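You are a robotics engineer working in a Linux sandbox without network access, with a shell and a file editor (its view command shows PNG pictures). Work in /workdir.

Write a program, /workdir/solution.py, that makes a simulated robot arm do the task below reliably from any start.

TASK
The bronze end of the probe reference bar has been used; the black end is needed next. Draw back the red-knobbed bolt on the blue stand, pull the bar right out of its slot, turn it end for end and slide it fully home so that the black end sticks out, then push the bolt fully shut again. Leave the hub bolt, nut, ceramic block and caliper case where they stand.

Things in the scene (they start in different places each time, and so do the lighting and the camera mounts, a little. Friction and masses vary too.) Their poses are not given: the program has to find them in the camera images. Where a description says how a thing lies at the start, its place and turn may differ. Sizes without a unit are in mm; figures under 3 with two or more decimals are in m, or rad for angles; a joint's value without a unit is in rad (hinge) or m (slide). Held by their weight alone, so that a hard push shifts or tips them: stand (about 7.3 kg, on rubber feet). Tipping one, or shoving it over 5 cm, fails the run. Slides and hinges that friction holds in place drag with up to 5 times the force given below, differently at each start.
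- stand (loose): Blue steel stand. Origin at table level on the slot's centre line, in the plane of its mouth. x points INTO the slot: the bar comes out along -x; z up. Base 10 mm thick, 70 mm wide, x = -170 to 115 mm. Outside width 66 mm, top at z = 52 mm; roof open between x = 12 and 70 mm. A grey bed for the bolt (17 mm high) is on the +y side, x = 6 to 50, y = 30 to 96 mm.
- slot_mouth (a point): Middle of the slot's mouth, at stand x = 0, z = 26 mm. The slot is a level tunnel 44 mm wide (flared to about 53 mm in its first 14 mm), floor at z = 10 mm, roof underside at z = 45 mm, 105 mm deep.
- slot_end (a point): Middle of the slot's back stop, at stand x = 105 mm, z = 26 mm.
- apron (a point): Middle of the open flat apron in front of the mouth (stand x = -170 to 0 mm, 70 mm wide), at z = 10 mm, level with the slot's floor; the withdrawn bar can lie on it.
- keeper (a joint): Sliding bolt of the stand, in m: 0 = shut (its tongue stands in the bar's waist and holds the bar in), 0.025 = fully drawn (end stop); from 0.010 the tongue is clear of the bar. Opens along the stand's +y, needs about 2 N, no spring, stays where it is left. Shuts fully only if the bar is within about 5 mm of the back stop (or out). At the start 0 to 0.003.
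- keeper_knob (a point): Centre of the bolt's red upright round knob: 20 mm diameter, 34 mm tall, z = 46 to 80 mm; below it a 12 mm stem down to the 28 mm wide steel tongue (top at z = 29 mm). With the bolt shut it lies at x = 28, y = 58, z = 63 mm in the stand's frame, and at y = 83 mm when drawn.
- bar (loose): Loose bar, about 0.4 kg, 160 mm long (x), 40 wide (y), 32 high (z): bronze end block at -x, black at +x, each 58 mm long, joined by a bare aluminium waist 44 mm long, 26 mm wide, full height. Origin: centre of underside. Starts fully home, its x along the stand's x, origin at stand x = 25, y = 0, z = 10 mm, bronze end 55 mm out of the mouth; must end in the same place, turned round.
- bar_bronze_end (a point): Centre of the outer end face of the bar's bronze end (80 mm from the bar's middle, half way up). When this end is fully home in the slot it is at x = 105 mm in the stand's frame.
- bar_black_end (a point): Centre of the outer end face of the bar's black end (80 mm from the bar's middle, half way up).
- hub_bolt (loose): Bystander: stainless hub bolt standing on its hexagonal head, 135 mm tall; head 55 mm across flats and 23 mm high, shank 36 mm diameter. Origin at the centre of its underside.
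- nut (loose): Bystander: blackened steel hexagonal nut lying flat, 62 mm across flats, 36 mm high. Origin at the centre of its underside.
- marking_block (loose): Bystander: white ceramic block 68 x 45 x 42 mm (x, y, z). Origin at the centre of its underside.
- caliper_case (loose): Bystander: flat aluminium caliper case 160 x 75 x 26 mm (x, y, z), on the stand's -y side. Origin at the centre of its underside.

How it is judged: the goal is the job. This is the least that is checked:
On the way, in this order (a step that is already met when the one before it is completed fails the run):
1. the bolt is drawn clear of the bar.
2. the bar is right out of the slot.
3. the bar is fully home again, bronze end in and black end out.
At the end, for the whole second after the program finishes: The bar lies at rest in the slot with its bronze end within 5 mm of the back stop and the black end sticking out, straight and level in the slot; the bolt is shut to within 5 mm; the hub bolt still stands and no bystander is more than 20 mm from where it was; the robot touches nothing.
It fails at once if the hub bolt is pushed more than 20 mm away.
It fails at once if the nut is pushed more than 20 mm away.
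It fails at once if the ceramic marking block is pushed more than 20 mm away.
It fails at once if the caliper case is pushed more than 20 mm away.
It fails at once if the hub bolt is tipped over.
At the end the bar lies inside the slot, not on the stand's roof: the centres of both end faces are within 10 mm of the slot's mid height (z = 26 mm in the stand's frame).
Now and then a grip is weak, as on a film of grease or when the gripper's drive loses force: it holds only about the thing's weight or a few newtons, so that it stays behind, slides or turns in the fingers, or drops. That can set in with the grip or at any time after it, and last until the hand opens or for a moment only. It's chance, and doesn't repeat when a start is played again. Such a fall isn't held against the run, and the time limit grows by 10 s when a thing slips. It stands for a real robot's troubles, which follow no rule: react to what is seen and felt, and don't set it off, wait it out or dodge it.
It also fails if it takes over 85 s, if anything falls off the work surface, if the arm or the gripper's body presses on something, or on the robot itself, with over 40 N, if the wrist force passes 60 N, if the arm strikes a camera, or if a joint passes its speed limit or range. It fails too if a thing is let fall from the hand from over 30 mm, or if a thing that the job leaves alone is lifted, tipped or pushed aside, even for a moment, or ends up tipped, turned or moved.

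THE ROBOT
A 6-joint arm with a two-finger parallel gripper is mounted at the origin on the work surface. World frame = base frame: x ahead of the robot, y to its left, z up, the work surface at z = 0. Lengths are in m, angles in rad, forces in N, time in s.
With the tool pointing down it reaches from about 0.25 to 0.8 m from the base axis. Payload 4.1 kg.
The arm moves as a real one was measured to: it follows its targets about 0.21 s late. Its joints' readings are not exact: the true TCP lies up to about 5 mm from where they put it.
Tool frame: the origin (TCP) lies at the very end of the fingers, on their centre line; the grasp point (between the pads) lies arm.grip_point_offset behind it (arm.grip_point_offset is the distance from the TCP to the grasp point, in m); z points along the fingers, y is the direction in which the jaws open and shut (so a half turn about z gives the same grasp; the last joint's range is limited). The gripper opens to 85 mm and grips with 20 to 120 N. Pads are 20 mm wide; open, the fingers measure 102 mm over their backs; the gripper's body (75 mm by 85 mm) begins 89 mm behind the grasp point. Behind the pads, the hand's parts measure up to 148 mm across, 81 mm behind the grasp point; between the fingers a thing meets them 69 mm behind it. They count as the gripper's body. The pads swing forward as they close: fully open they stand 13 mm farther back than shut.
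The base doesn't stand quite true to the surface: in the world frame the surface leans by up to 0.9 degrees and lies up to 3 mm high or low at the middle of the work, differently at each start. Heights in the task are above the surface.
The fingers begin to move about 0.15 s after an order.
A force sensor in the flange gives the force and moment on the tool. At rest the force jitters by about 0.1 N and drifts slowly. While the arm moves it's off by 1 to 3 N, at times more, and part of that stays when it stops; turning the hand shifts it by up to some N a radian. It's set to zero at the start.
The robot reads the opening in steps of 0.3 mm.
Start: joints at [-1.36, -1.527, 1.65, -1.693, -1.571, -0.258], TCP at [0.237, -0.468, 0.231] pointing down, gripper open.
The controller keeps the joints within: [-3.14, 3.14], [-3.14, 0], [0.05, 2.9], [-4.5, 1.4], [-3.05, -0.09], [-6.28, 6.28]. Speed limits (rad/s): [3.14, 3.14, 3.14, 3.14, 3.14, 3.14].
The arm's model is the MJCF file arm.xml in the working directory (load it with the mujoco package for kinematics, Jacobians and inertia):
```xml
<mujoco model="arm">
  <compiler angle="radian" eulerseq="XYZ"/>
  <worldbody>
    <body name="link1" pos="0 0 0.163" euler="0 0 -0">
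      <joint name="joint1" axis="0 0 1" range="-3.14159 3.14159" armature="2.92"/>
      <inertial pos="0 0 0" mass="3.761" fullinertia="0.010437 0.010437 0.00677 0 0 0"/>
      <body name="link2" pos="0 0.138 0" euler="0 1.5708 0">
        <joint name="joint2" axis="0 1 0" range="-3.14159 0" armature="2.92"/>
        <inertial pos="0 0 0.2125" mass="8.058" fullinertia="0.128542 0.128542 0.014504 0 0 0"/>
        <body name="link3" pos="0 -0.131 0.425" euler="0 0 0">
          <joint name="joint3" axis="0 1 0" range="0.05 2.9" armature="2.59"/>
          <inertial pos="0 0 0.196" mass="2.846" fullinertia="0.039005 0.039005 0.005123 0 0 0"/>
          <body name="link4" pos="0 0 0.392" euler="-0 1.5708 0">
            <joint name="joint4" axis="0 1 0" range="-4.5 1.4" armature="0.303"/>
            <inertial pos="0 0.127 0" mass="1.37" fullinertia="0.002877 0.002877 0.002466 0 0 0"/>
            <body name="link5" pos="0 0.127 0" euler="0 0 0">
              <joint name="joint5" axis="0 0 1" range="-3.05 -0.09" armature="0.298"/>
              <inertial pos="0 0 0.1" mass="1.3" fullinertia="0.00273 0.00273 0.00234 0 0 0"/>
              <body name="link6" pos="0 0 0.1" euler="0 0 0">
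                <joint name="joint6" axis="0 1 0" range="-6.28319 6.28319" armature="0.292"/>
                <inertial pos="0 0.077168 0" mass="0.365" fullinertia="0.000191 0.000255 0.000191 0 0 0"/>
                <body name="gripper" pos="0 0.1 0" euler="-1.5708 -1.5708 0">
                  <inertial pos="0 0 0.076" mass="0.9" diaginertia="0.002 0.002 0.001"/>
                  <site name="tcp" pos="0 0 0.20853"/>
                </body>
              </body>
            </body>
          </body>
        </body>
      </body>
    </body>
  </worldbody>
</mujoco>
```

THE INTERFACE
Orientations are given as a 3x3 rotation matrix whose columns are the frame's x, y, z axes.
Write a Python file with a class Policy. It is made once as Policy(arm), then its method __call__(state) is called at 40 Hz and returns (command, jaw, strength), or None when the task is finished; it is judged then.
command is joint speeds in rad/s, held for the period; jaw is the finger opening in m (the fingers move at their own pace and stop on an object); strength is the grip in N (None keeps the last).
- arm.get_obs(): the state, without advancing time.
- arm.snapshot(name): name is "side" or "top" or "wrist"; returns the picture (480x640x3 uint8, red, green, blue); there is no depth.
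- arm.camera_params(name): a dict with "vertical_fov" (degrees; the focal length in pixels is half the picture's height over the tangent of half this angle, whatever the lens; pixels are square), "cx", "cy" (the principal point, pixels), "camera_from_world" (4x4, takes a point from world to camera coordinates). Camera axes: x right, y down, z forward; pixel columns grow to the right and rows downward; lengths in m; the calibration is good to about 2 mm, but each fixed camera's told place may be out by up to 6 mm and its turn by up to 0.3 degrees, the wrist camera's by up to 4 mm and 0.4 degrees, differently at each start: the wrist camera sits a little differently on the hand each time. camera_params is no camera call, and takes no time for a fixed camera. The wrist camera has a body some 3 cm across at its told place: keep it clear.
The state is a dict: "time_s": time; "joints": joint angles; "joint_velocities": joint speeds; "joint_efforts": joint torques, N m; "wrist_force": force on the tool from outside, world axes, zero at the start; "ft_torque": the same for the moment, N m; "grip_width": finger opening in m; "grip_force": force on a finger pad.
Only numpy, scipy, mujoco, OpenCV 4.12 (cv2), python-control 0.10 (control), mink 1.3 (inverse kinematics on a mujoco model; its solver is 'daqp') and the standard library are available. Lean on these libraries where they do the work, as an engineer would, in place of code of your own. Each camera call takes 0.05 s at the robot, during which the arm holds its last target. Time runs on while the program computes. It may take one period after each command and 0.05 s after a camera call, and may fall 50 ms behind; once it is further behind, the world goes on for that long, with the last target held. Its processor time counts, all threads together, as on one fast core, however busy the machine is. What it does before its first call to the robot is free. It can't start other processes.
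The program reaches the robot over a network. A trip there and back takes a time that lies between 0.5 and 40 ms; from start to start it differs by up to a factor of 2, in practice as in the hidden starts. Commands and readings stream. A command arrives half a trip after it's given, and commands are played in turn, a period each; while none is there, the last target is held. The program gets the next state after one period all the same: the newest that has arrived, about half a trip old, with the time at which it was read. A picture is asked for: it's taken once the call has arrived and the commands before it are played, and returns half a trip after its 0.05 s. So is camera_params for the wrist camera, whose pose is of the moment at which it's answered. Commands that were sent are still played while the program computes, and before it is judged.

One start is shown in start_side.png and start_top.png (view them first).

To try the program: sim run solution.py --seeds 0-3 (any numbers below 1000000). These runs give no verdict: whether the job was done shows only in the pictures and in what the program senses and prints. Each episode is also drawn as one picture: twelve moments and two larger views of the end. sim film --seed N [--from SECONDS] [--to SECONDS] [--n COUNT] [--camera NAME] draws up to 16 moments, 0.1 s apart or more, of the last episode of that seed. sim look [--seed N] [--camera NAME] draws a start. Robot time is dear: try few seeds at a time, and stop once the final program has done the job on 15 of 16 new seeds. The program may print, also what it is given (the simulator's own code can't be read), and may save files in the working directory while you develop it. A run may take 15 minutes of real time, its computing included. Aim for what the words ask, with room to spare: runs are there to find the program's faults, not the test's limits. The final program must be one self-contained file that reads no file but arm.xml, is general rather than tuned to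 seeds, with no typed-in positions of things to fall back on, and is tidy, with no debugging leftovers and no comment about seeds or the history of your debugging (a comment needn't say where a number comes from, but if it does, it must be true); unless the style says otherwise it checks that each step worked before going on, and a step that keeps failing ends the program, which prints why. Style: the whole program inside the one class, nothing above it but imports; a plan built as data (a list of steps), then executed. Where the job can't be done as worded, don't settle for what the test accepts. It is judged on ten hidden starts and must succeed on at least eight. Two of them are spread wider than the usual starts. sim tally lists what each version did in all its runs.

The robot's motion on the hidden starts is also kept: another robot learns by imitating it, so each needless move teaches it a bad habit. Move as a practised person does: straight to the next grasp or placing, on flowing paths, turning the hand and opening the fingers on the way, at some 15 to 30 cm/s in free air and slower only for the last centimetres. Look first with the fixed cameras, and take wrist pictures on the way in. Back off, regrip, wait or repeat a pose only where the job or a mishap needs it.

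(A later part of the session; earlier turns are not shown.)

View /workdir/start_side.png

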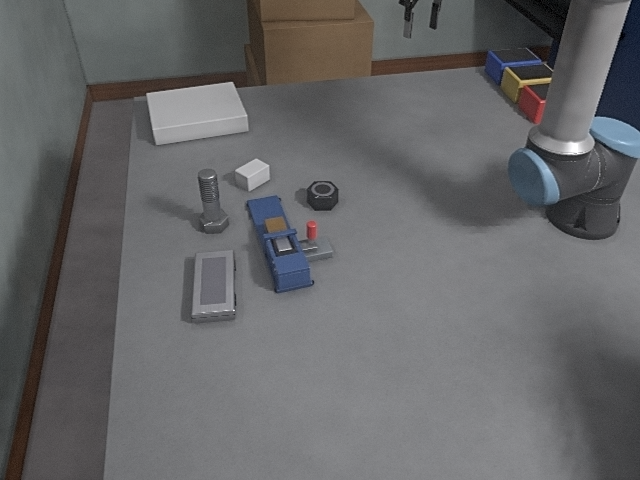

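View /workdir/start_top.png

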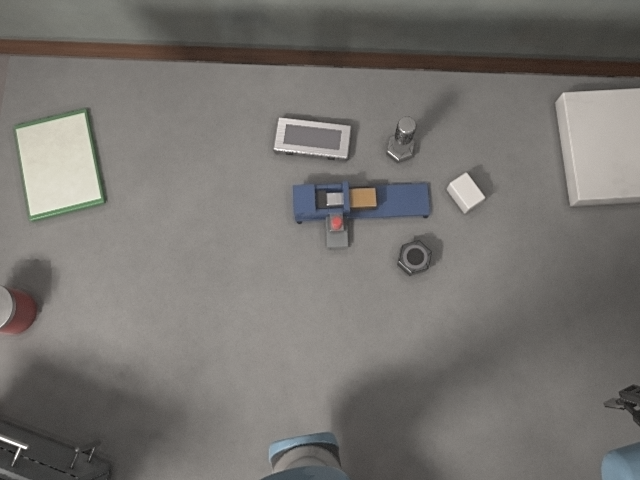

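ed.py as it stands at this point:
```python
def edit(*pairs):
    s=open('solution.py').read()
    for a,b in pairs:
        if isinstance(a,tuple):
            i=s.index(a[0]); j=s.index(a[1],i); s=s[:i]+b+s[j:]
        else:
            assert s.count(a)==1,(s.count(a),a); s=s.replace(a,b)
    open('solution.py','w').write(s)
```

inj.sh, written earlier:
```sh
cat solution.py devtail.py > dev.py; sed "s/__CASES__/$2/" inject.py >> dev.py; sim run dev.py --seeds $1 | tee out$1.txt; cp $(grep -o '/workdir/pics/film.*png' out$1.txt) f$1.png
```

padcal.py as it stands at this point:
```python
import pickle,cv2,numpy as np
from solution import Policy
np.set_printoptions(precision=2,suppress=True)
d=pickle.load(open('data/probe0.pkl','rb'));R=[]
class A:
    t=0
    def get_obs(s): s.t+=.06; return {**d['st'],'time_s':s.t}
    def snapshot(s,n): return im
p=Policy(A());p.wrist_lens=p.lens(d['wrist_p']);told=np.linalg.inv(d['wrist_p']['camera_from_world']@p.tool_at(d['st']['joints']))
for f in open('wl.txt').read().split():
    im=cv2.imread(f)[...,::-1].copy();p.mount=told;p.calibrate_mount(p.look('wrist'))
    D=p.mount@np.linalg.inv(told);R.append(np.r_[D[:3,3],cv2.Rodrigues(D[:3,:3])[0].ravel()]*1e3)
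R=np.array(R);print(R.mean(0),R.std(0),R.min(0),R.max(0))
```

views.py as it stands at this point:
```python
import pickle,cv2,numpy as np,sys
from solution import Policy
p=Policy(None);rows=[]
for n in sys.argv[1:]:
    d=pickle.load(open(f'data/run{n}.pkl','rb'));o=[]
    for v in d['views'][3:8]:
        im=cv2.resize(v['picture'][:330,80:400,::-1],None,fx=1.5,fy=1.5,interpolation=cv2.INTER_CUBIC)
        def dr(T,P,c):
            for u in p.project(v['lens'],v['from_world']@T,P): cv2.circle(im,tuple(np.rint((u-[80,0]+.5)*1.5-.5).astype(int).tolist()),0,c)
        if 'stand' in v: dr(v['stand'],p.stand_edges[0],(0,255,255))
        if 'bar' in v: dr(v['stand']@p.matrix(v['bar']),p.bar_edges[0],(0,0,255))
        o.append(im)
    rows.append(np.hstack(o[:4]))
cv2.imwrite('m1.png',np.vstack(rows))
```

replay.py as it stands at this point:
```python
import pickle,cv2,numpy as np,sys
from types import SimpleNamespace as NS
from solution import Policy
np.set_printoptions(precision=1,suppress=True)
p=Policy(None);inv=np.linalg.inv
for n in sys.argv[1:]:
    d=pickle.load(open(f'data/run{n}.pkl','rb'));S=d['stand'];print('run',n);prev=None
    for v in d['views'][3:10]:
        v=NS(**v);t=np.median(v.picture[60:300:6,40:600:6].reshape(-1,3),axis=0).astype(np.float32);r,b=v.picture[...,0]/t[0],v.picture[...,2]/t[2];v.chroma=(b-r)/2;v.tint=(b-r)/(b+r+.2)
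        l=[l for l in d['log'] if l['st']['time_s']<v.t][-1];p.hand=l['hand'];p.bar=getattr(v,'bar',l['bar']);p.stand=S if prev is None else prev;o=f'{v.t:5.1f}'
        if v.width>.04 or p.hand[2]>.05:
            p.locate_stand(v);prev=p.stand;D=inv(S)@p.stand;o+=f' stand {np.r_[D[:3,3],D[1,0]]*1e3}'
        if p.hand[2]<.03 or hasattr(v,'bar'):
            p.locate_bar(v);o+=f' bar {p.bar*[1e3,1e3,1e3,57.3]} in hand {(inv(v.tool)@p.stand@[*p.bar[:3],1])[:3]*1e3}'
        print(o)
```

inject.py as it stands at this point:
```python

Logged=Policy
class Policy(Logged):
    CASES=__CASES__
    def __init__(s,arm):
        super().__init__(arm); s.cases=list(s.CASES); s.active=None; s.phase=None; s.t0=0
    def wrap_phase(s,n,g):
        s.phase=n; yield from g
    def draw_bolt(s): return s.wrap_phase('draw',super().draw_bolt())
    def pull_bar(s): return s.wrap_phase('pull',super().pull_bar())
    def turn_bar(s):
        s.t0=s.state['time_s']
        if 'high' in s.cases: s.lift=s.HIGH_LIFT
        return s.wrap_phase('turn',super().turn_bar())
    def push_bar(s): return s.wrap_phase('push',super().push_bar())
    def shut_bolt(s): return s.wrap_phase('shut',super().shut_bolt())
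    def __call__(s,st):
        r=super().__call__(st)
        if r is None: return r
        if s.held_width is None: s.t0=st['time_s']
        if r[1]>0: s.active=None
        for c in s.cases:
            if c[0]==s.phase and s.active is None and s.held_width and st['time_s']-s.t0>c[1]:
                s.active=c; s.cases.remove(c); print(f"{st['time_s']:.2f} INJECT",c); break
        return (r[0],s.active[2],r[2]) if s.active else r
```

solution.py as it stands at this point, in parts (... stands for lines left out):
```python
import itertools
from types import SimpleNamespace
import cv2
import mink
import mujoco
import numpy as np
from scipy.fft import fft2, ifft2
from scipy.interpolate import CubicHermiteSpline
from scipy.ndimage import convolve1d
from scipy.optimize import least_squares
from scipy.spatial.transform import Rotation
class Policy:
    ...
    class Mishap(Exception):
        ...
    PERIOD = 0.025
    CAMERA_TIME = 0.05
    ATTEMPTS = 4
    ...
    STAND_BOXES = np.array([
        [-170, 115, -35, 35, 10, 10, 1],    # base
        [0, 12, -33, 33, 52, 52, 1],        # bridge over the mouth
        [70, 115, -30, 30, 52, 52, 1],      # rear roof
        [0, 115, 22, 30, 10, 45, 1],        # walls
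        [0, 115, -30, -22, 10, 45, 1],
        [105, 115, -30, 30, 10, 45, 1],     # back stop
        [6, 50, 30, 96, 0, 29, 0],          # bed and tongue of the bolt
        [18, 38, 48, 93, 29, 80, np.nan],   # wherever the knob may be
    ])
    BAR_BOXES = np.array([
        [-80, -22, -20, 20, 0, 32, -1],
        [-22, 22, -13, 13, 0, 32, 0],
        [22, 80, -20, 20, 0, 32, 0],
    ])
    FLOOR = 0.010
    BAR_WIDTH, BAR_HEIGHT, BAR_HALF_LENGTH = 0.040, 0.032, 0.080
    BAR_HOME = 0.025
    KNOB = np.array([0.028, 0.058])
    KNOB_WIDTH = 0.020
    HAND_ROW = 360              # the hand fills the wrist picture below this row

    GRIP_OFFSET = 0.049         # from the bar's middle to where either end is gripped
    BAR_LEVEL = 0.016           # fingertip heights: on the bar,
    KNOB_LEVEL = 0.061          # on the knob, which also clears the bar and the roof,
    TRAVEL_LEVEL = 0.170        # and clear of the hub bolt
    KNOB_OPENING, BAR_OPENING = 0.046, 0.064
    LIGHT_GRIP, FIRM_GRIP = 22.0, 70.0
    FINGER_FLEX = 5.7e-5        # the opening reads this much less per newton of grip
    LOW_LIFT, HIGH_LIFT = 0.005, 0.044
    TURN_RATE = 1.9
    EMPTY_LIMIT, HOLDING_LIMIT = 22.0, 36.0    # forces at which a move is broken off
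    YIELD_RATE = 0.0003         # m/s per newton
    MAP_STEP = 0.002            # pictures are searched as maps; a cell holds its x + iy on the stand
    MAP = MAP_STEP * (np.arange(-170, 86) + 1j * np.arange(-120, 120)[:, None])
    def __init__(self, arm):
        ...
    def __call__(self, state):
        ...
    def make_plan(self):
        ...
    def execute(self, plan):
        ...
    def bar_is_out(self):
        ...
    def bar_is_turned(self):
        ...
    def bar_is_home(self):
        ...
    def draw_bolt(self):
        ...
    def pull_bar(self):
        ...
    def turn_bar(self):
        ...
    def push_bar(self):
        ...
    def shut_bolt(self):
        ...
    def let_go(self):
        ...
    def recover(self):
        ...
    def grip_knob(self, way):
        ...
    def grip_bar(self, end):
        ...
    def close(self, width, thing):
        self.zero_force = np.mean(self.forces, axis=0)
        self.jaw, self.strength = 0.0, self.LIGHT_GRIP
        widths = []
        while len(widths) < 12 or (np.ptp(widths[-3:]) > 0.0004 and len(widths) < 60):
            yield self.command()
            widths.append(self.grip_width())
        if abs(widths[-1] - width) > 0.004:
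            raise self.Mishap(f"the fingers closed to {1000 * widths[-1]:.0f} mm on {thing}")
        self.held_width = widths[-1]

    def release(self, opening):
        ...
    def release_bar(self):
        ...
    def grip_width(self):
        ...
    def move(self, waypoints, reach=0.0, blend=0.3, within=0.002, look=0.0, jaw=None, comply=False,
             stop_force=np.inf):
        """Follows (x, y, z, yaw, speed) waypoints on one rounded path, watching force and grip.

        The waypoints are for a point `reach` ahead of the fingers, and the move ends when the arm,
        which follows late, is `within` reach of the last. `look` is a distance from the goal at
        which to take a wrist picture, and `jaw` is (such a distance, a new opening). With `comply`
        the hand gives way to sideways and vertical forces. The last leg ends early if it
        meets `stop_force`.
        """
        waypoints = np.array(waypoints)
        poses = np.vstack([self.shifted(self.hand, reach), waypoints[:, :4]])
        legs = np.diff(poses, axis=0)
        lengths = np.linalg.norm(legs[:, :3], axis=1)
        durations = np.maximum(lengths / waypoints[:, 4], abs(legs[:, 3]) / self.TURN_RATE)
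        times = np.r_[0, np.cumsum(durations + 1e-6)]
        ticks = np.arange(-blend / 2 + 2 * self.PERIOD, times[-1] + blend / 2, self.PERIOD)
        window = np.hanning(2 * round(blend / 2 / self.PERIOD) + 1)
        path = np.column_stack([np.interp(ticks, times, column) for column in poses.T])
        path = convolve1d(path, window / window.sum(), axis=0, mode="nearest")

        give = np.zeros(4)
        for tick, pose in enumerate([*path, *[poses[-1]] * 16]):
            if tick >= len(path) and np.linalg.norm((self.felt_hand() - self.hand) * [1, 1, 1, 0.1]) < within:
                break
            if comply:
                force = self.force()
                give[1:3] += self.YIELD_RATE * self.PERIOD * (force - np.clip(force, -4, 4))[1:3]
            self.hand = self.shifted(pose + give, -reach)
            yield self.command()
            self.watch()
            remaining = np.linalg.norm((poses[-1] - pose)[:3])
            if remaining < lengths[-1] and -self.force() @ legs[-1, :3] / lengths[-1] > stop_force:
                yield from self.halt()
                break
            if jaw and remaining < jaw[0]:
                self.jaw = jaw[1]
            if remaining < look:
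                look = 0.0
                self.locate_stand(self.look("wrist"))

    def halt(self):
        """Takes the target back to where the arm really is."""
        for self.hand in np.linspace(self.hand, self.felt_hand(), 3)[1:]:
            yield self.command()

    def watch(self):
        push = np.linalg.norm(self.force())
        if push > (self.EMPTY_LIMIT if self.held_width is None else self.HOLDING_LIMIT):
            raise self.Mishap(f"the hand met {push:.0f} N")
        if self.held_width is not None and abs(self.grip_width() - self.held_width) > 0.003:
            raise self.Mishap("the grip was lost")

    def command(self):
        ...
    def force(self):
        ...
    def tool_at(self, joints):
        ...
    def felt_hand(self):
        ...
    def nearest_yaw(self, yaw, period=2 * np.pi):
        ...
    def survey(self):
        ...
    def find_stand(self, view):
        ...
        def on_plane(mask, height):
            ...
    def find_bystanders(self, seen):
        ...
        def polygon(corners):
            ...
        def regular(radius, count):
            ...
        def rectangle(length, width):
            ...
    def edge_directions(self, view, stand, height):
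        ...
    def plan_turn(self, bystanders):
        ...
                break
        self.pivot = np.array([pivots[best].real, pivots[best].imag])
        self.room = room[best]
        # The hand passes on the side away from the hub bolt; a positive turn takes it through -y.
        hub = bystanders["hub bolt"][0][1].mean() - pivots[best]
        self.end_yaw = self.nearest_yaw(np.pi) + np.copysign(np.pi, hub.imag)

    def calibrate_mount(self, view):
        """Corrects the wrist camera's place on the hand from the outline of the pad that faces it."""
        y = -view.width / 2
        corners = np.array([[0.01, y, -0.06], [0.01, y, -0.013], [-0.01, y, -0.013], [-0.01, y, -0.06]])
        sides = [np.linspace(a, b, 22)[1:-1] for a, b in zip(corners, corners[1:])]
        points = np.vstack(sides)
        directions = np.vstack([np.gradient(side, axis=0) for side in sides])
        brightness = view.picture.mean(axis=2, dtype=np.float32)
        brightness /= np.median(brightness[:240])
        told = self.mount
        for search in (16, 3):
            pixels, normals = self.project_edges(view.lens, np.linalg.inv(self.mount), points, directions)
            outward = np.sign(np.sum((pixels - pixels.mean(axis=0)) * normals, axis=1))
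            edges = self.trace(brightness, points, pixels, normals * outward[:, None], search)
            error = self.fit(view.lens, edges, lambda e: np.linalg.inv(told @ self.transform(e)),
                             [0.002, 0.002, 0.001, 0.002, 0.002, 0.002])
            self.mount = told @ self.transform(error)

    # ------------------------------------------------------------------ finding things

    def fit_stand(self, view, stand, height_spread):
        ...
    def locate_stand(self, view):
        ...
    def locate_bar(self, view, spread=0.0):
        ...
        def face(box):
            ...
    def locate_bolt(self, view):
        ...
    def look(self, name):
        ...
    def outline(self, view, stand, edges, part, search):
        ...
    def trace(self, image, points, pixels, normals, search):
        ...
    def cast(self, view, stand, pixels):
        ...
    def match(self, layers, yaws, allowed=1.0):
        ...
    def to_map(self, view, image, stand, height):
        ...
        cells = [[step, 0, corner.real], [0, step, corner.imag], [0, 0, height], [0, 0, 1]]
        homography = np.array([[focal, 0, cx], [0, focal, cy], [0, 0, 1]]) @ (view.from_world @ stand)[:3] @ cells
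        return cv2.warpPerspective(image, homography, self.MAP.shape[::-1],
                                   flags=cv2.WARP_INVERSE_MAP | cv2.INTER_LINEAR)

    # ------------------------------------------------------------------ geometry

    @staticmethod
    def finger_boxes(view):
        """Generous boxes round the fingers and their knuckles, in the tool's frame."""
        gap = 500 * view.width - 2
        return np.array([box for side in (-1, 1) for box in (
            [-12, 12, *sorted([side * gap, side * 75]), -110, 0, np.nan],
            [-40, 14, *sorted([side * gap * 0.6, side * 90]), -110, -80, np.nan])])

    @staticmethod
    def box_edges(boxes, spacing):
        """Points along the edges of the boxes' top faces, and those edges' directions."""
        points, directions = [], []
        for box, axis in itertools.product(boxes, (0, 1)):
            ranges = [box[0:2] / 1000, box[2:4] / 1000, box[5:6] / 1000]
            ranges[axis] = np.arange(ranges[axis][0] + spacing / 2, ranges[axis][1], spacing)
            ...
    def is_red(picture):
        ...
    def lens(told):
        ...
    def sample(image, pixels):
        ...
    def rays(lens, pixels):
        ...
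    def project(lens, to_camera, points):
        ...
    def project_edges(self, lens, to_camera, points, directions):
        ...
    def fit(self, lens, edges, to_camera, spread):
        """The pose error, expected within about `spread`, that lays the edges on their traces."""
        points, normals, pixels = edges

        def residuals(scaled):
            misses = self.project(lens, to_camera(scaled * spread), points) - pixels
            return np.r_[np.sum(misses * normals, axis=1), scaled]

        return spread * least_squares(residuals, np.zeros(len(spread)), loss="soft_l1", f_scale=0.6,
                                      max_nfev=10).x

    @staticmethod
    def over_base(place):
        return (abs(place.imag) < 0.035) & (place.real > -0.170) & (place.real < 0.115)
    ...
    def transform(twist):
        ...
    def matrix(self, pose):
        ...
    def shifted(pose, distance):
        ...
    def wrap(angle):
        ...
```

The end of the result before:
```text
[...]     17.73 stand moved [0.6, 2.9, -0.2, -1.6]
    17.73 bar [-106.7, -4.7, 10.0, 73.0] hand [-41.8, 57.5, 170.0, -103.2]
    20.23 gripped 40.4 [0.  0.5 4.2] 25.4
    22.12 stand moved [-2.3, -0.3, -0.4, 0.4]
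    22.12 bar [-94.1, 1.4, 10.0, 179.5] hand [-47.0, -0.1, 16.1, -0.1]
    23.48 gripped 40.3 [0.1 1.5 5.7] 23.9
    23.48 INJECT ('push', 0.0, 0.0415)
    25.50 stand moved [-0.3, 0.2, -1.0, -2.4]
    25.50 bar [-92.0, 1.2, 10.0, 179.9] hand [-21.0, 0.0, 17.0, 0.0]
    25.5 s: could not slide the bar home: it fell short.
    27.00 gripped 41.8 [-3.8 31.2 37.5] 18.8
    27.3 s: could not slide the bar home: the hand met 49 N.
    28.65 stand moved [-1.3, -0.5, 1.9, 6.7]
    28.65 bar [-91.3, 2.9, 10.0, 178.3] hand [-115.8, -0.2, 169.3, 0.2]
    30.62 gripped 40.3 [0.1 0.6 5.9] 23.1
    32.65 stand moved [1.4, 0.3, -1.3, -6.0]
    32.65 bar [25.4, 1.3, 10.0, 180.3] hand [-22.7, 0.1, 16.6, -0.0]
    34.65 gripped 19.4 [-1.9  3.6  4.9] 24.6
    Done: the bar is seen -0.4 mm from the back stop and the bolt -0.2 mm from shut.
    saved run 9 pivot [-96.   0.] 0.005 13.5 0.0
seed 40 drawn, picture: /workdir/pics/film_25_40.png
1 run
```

```bash
cd /workdir; python - <<'E'
from ed import edit
edit(
(("    def calibrate_mount(","        brightness = view"),'''    def calibrate_mount(self, view):
        """Corrects the wrist camera's place on the hand from where it sees the open pads.

        It traces three sides of the dark pad that faces it and the dark rim of the other.
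        """
        half = view.width / 2
        lines = np.array([  # the ends of each edge, and a way to its brighter side
            [(0.01, -half, -0.060), (0.01, -half, -0.013), (1, 0, 0)],
            [(0.01, -half, -0.013), (-0.01, -half, -0.013), (0, 1, 0)],
            [(-0.01, -half, -0.013), (-0.01, -half, -0.060), (-1, 0, 0)],
            [(0.01, half, -0.013), (0.01, half, -0.055), (0, -1, 0)]])
        points = np.linspace(lines[:, 0], lines[:, 1], 22)[1:-1].reshape(-1, 3)
        directions = np.tile(lines[:, 1] - lines[:, 0], (20, 1)) / 20
        brighter = points + 0.001 * np.tile(lines[:, 2], (20, 1))
'''),
(("            pixels, normals = self.project_edges(view.lens, np.linalg.inv(self.mount)","            self.mount = told @"),'''            from_tool = np.linalg.inv(self.mount)
            pixels, normals = self.project_edges(view.lens, from_tool, points, directions)
            normals *= np.sign(np.sum((self.project(view.lens, from_tool, brighter) - pixels) * normals,
                                      axis=1, keepdims=True))
            edges = self.trace(brightness, points, pixels, normals, search)
            error = self.fit(view.lens, edges, lambda e: np.linalg.inv(told @ self.transform(e)),
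                             [0.003, 0.003, 0.003, 0.002, 0.002, 0.002])
'''),
(('''        return spread * least_squares(''',"    @staticmethod\n    def over_base"),'''        rough = least_squares(residuals, np.zeros(len(spread)), method="lm").x
        return spread * least_squares(residuals, rough, loss="soft_l1", f_scale=0.6, max_nfev=12).x

'''),
)
E
python padcal.py
cat > mountchk.py <<'E'
import pickle,cv2,numpy as np,sys
from types import SimpleNamespace as NS
from solution import Policy
np.set_printoptions(precision=1,suppress=True)
p=Policy(None);inv=np.linalg.inv
d=pickle.load(open('data/probe0.pkl','rb'));told=inv(d['wrist_p']['camera_from_world']@p.tool_at(d['st']['joints']))
for n in sys.argv[1:]:
    d=pickle.load(open(f'data/run{n}.pkl','rb'));p.mount=told;p.calibrate_mount(NS(**d['views'][2]))
    print(n,'old',(d['mount']@inv(told))[:3,3]*1e3,'new',(p.mount@inv(told))[:3,3]*1e3)
    S0=p.stand=d['log'][0]['frame']
    for v in d['views'][3:8]:
        v=NS(**v);t=np.median(v.picture[60:300:6,40:600:6].reshape(-1,3),axis=0).astype(np.float32);r,b=v.picture[...,0]/t[0],v.picture[...,2]/t[2];v.chroma=(b-r)/2;v.tint=(b-r)/(b+r+.2);v.from_world=inv(v.tool@p.mount)
        l=[l for l in d['log'] if l['st']['time_s']<v.t][-1];p.hand=l['hand'];p.bar=getattr(v,'bar',l['bar']);o=f'{v.t:5.1f}'
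        if v.width>.04 or p.hand[2]>.05:
            p.locate_stand(v);D=inv(S0)@p.stand;o+=f' stand {np.r_[D[:3,3],D[1,0]]*1e3}'
        if hasattr(v,'bar'):
            p.locate_bar(v);o+=f' in hand {(inv(v.tool)@p.stand@[*p.bar[:3],1])[:3]*1e3}'
        print(o)
E
python mountchk.py 4 5 6 7 1
```

```text
[-0.29  0.03 -0.93 -0.59 -0.51  0.15] [1.91 1.7  1.89 0.35 0.29 0.35] [-4.29 -3.54 -5.29 -1.52 -1.35 -0.79] [ 3.29  4.71  2.86  0.   -0.02  0.88]
4 old [-0.4 -0.2  1.8] new [-0.4 -0.2  1.9]
  2.6 stand [  2.   -0.6  -7.1 -16.2]
  6.1 stand [  1.3   0.6  -6.8 -15.7]
  8.3 in hand [-48.2  -0.1   6.7]
 11.0 stand [  0.5   0.3  -5.7 -12. ] in hand [-46.8   0.2   6. ]
 14.2 stand [  0.5   0.4  -5.4 -11.4] in hand [48.8  0.   6.7]
5 old [ 0.8 -0.3  0.4] new [ 0.  -1.   2.4]
  2.6 stand [ -0.2  -1.3  -0.2 -14.3]
  6.1 stand [ -0.2  -0.9  -0.9 -13.6]
  8.4 in hand [-50.5  -0.5   9.2]
 11.2 stand [ -1.2  -1.7  -1.9 -15.3] in hand [-50.9  -0.7  10.3]
 14.5 stand [ -0.9  -1.8  -0.9 -14.3] in hand [48.9 -1.8  8.3]
6 old [-2.1  0.1  1.9] new [-2.3 -0.   2.4]
  2.7 stand [ -9.3  -0.   -0.6 -14.3]
  6.2 stand [ -9.   -0.6  -1.1 -13.7]
  8.5 in hand [-50.1  -0.7   8.5]
 11.3 stand [ -9.   -2.   -2.6 -17.4] in hand [-50.6  -0.6  10. ]
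 14.5 stand [ -9.3  -1.7  -3.1 -18.3] in hand [49.3 -0.1  7.9]
7 old [-0.7  1.5  0. ] new [ 0.3  2.5 -2.5]
  3.0 stand [  7.7  -9.3  -3.9 -15.6]
  6.5 stand [  5.7  -9.3  -4.2 -12. ]
  8.8 in hand [-52.9  -0.3   5.2]
 11.6 stand [  5.8  -8.5  -5.4 -14.9] in hand [-53.2  -0.4   6.2]
 14.8 stand [  5.7  -8.5  -5.4 -15.8] in hand [50.9 -0.1  5.1]
1 old [ 0.4 -1.4  0.2] new [ 1.2 -0.7 -1.7]
  2.8 stand [-1.8 -1.4 -5.7 -6.5]
  5.2 stand [-1.4 -0.7 -6.  -0.9]
  8.5 in hand [-49.    0.6   5.3]
 11.3 stand [-0.7 -2.6 -6.  -9.2] in hand [-48.9   0.3   5.7]
 14.8 stand [-0.6 -2.6 -5.6 -8.8] in hand [49.  -0.6  4.5]
```

```bash
cd /workdir; python - <<'E'
from ed import edit
edit(
("BAR_LEVEL = 0.016 ","BAR_LEVEL = 0.019 "),
('''            if comply:
                force = self.force()
                give[1:3] += self.YIELD_RATE * self.PERIOD * (force - np.clip(force, -4, 4))[1:3]
''','''            if comply:
                give += self.give_way()
'''),
('''        while len(widths) < 12 or (np.ptp(widths[-3:]) > 0.0004 and len(widths) < 60):
            yield self.command()
            widths.append(self.grip_width())
''','''        for tick in range(60):
            self.hand = self.hand + self.give_way()
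            yield self.command()
            widths.append(self.grip_width())
            if tick > 10 and np.ptp(widths[-3:]) < 0.0004 and np.linalg.norm(self.force()) < 18:
                break
'''),
('''    def watch(self):
''','''    def give_way(self):
        """One period's shift of the hand that eases a sideways or vertical force."""
        force = self.force()
        return self.YIELD_RATE * self.PERIOD * np.r_[0, (force - np.clip(force, -4, 4))[1:], 0]

    def watch(self):
'''),
)
E
sh inj.sh 40 "['high']"; python plot.py 10
python - <<'E'
s=open('/workdir/inject.py').read()
s=s.replace("        if 'high' in s.cases","        if 'off' in s.cases:\n            s.cases.remove('off'); return s.off()\n        if 'high' in s.cases")
s=s.replace("    def push_bar(s)","""    def off(s):
        x,y,z,a=s.shifted(s.hand,s.reach); k=-1 if s.end_yaw<-1 else -1
        yield from s.move([(x,y,z+.006,a,.1),(x,k*.045,z+.006,a+.15,.1)],reach=s.reach)
        print('DROP'); raise s.Mishap('injected drop off the apron')
    def push_bar(s)""")
open('/workdir/inject.py','w').write(s)
E
sh inj.sh 22 "['off']"
```

View /workdir/m.png

View /workdir/f22.png

```text
seed 40: ran (20.86 s, 0.17 s of it while the program computed)
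  peaks (forces smoothed over 0.04 s; joint_speed as a share of its limit): {'wrist_N': 21.68, 'joint_speed': 0.56}
  printed:
    2.95 stand moved [7.6, -9.2, -4.0, -15.0]
    4.38 gripped 19.4 [-0.6 -2.3  3.4] 24.3
    6.45 stand moved [-2.0, -0.6, -0.2, 0.9]
    7.33 gripped 40.3 [ 0.9 -0.9  2.4] 22.9
    8.76 bar [-93.3, -0.6, 10.0, 0.1] hand [-143.9, -0.4, 21.0, -180.0]
    11.93 stand moved [0.2, 1.2, -1.5, -1.4]
    11.93 bar [-96.5, -1.1, 10.0, 180.3] hand [-45.8, 0.0, 20.7, -0.0]
    13.28 gripped 40.3 [0.7 0.  3.6] 22.9
    15.18 stand moved [-0.1, -0.0, 0.5, -0.2]
    15.18 bar [25.4, 0.6, 10.0, 180.3] hand [-24.9, 0.1, 19.6, -0.0]
    17.18 gripped 19.4 [-1.9  3.8  5.1] 24.3
    Done: the bar is seen -0.4 mm from the back stop and the bolt 0.2 mm from shut.
    saved run 10 pivot [-96.   0.] 0.044 13.5 0.0
seed 40 drawn, picture: /workdir/pics/film_26_40.png
1 run
seed 22: ran (32.24 s, 0.32 s of it while the program computed)
  peaks (forces smoothed over 0.04 s; joint_speed as a share of its limit): {'wrist_N': 26.07, 'joint_speed': 0.65}
  printed:
    2.75 stand moved [-1.9, -1.5, -5.8, -6.6]
    4.17 gripped 19.3 [ 1.  -1.1  5.9] 24.2
    6.23 stand moved [0.8, -1.0, -0.2, -2.2]
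    7.08 gripped 40.0 [ 0.2 -1.1  1.3] 23.3
    8.48 bar [-93.9, 0.6, 10.0, 0.4] hand [-143.8, 0.1, 19.9, -180.0]
    DROP
    9.8 s: could not turn the bar: injected drop off the apron.
    11.68 stand moved [-0.2, 0.3, 0.0, -3.5]
    11.68 bar [-96.1, -60.4, 0.0, 1.0] hand [3.4, 8.3, 170.0, -171.6]
    14.6 s: could not turn the bar: the fingers closed to 45 mm on the bar.
    16.61 stand moved [-0.1, 0.1, 0.2, 2.1]
    16.61 bar [-94.6, -58.6, 0.0, 0.7] hand [4.0, 0.5, 170.0, -179.1]
    19.41 gripped 40.4 [ 2.7 10.9 13.1] 24.1
    23.24 stand moved [0.7, -0.6, -0.3, 0.7]
    23.24 bar [-98.9, 0.9, 10.0, -180.8] hand [-47.0, 0.0, 20.1, -360.0]
    24.62 gripped 40.3 [ 1.2 -0.9  0.9] 23.1
    26.59 stand moved [-0.1, 0.0, 0.4, 0.4]
    26.59 bar [25.3, 0.1, 10.0, -180.2] hand [-24.0, 0.2, 19.8, -360.1]
    28.59 gripped 19.4 [-0.4  2.5  3.8] 24.3
    Done: the bar is seen -0.3 mm from the back stop and the bolt -1.0 mm from shut.
    saved run 11 pivot [-96.   0.] 0.005 13.5 -6.3
seed 22 drawn, picture: /workdir/pics/film_27_22.png
1 run
```

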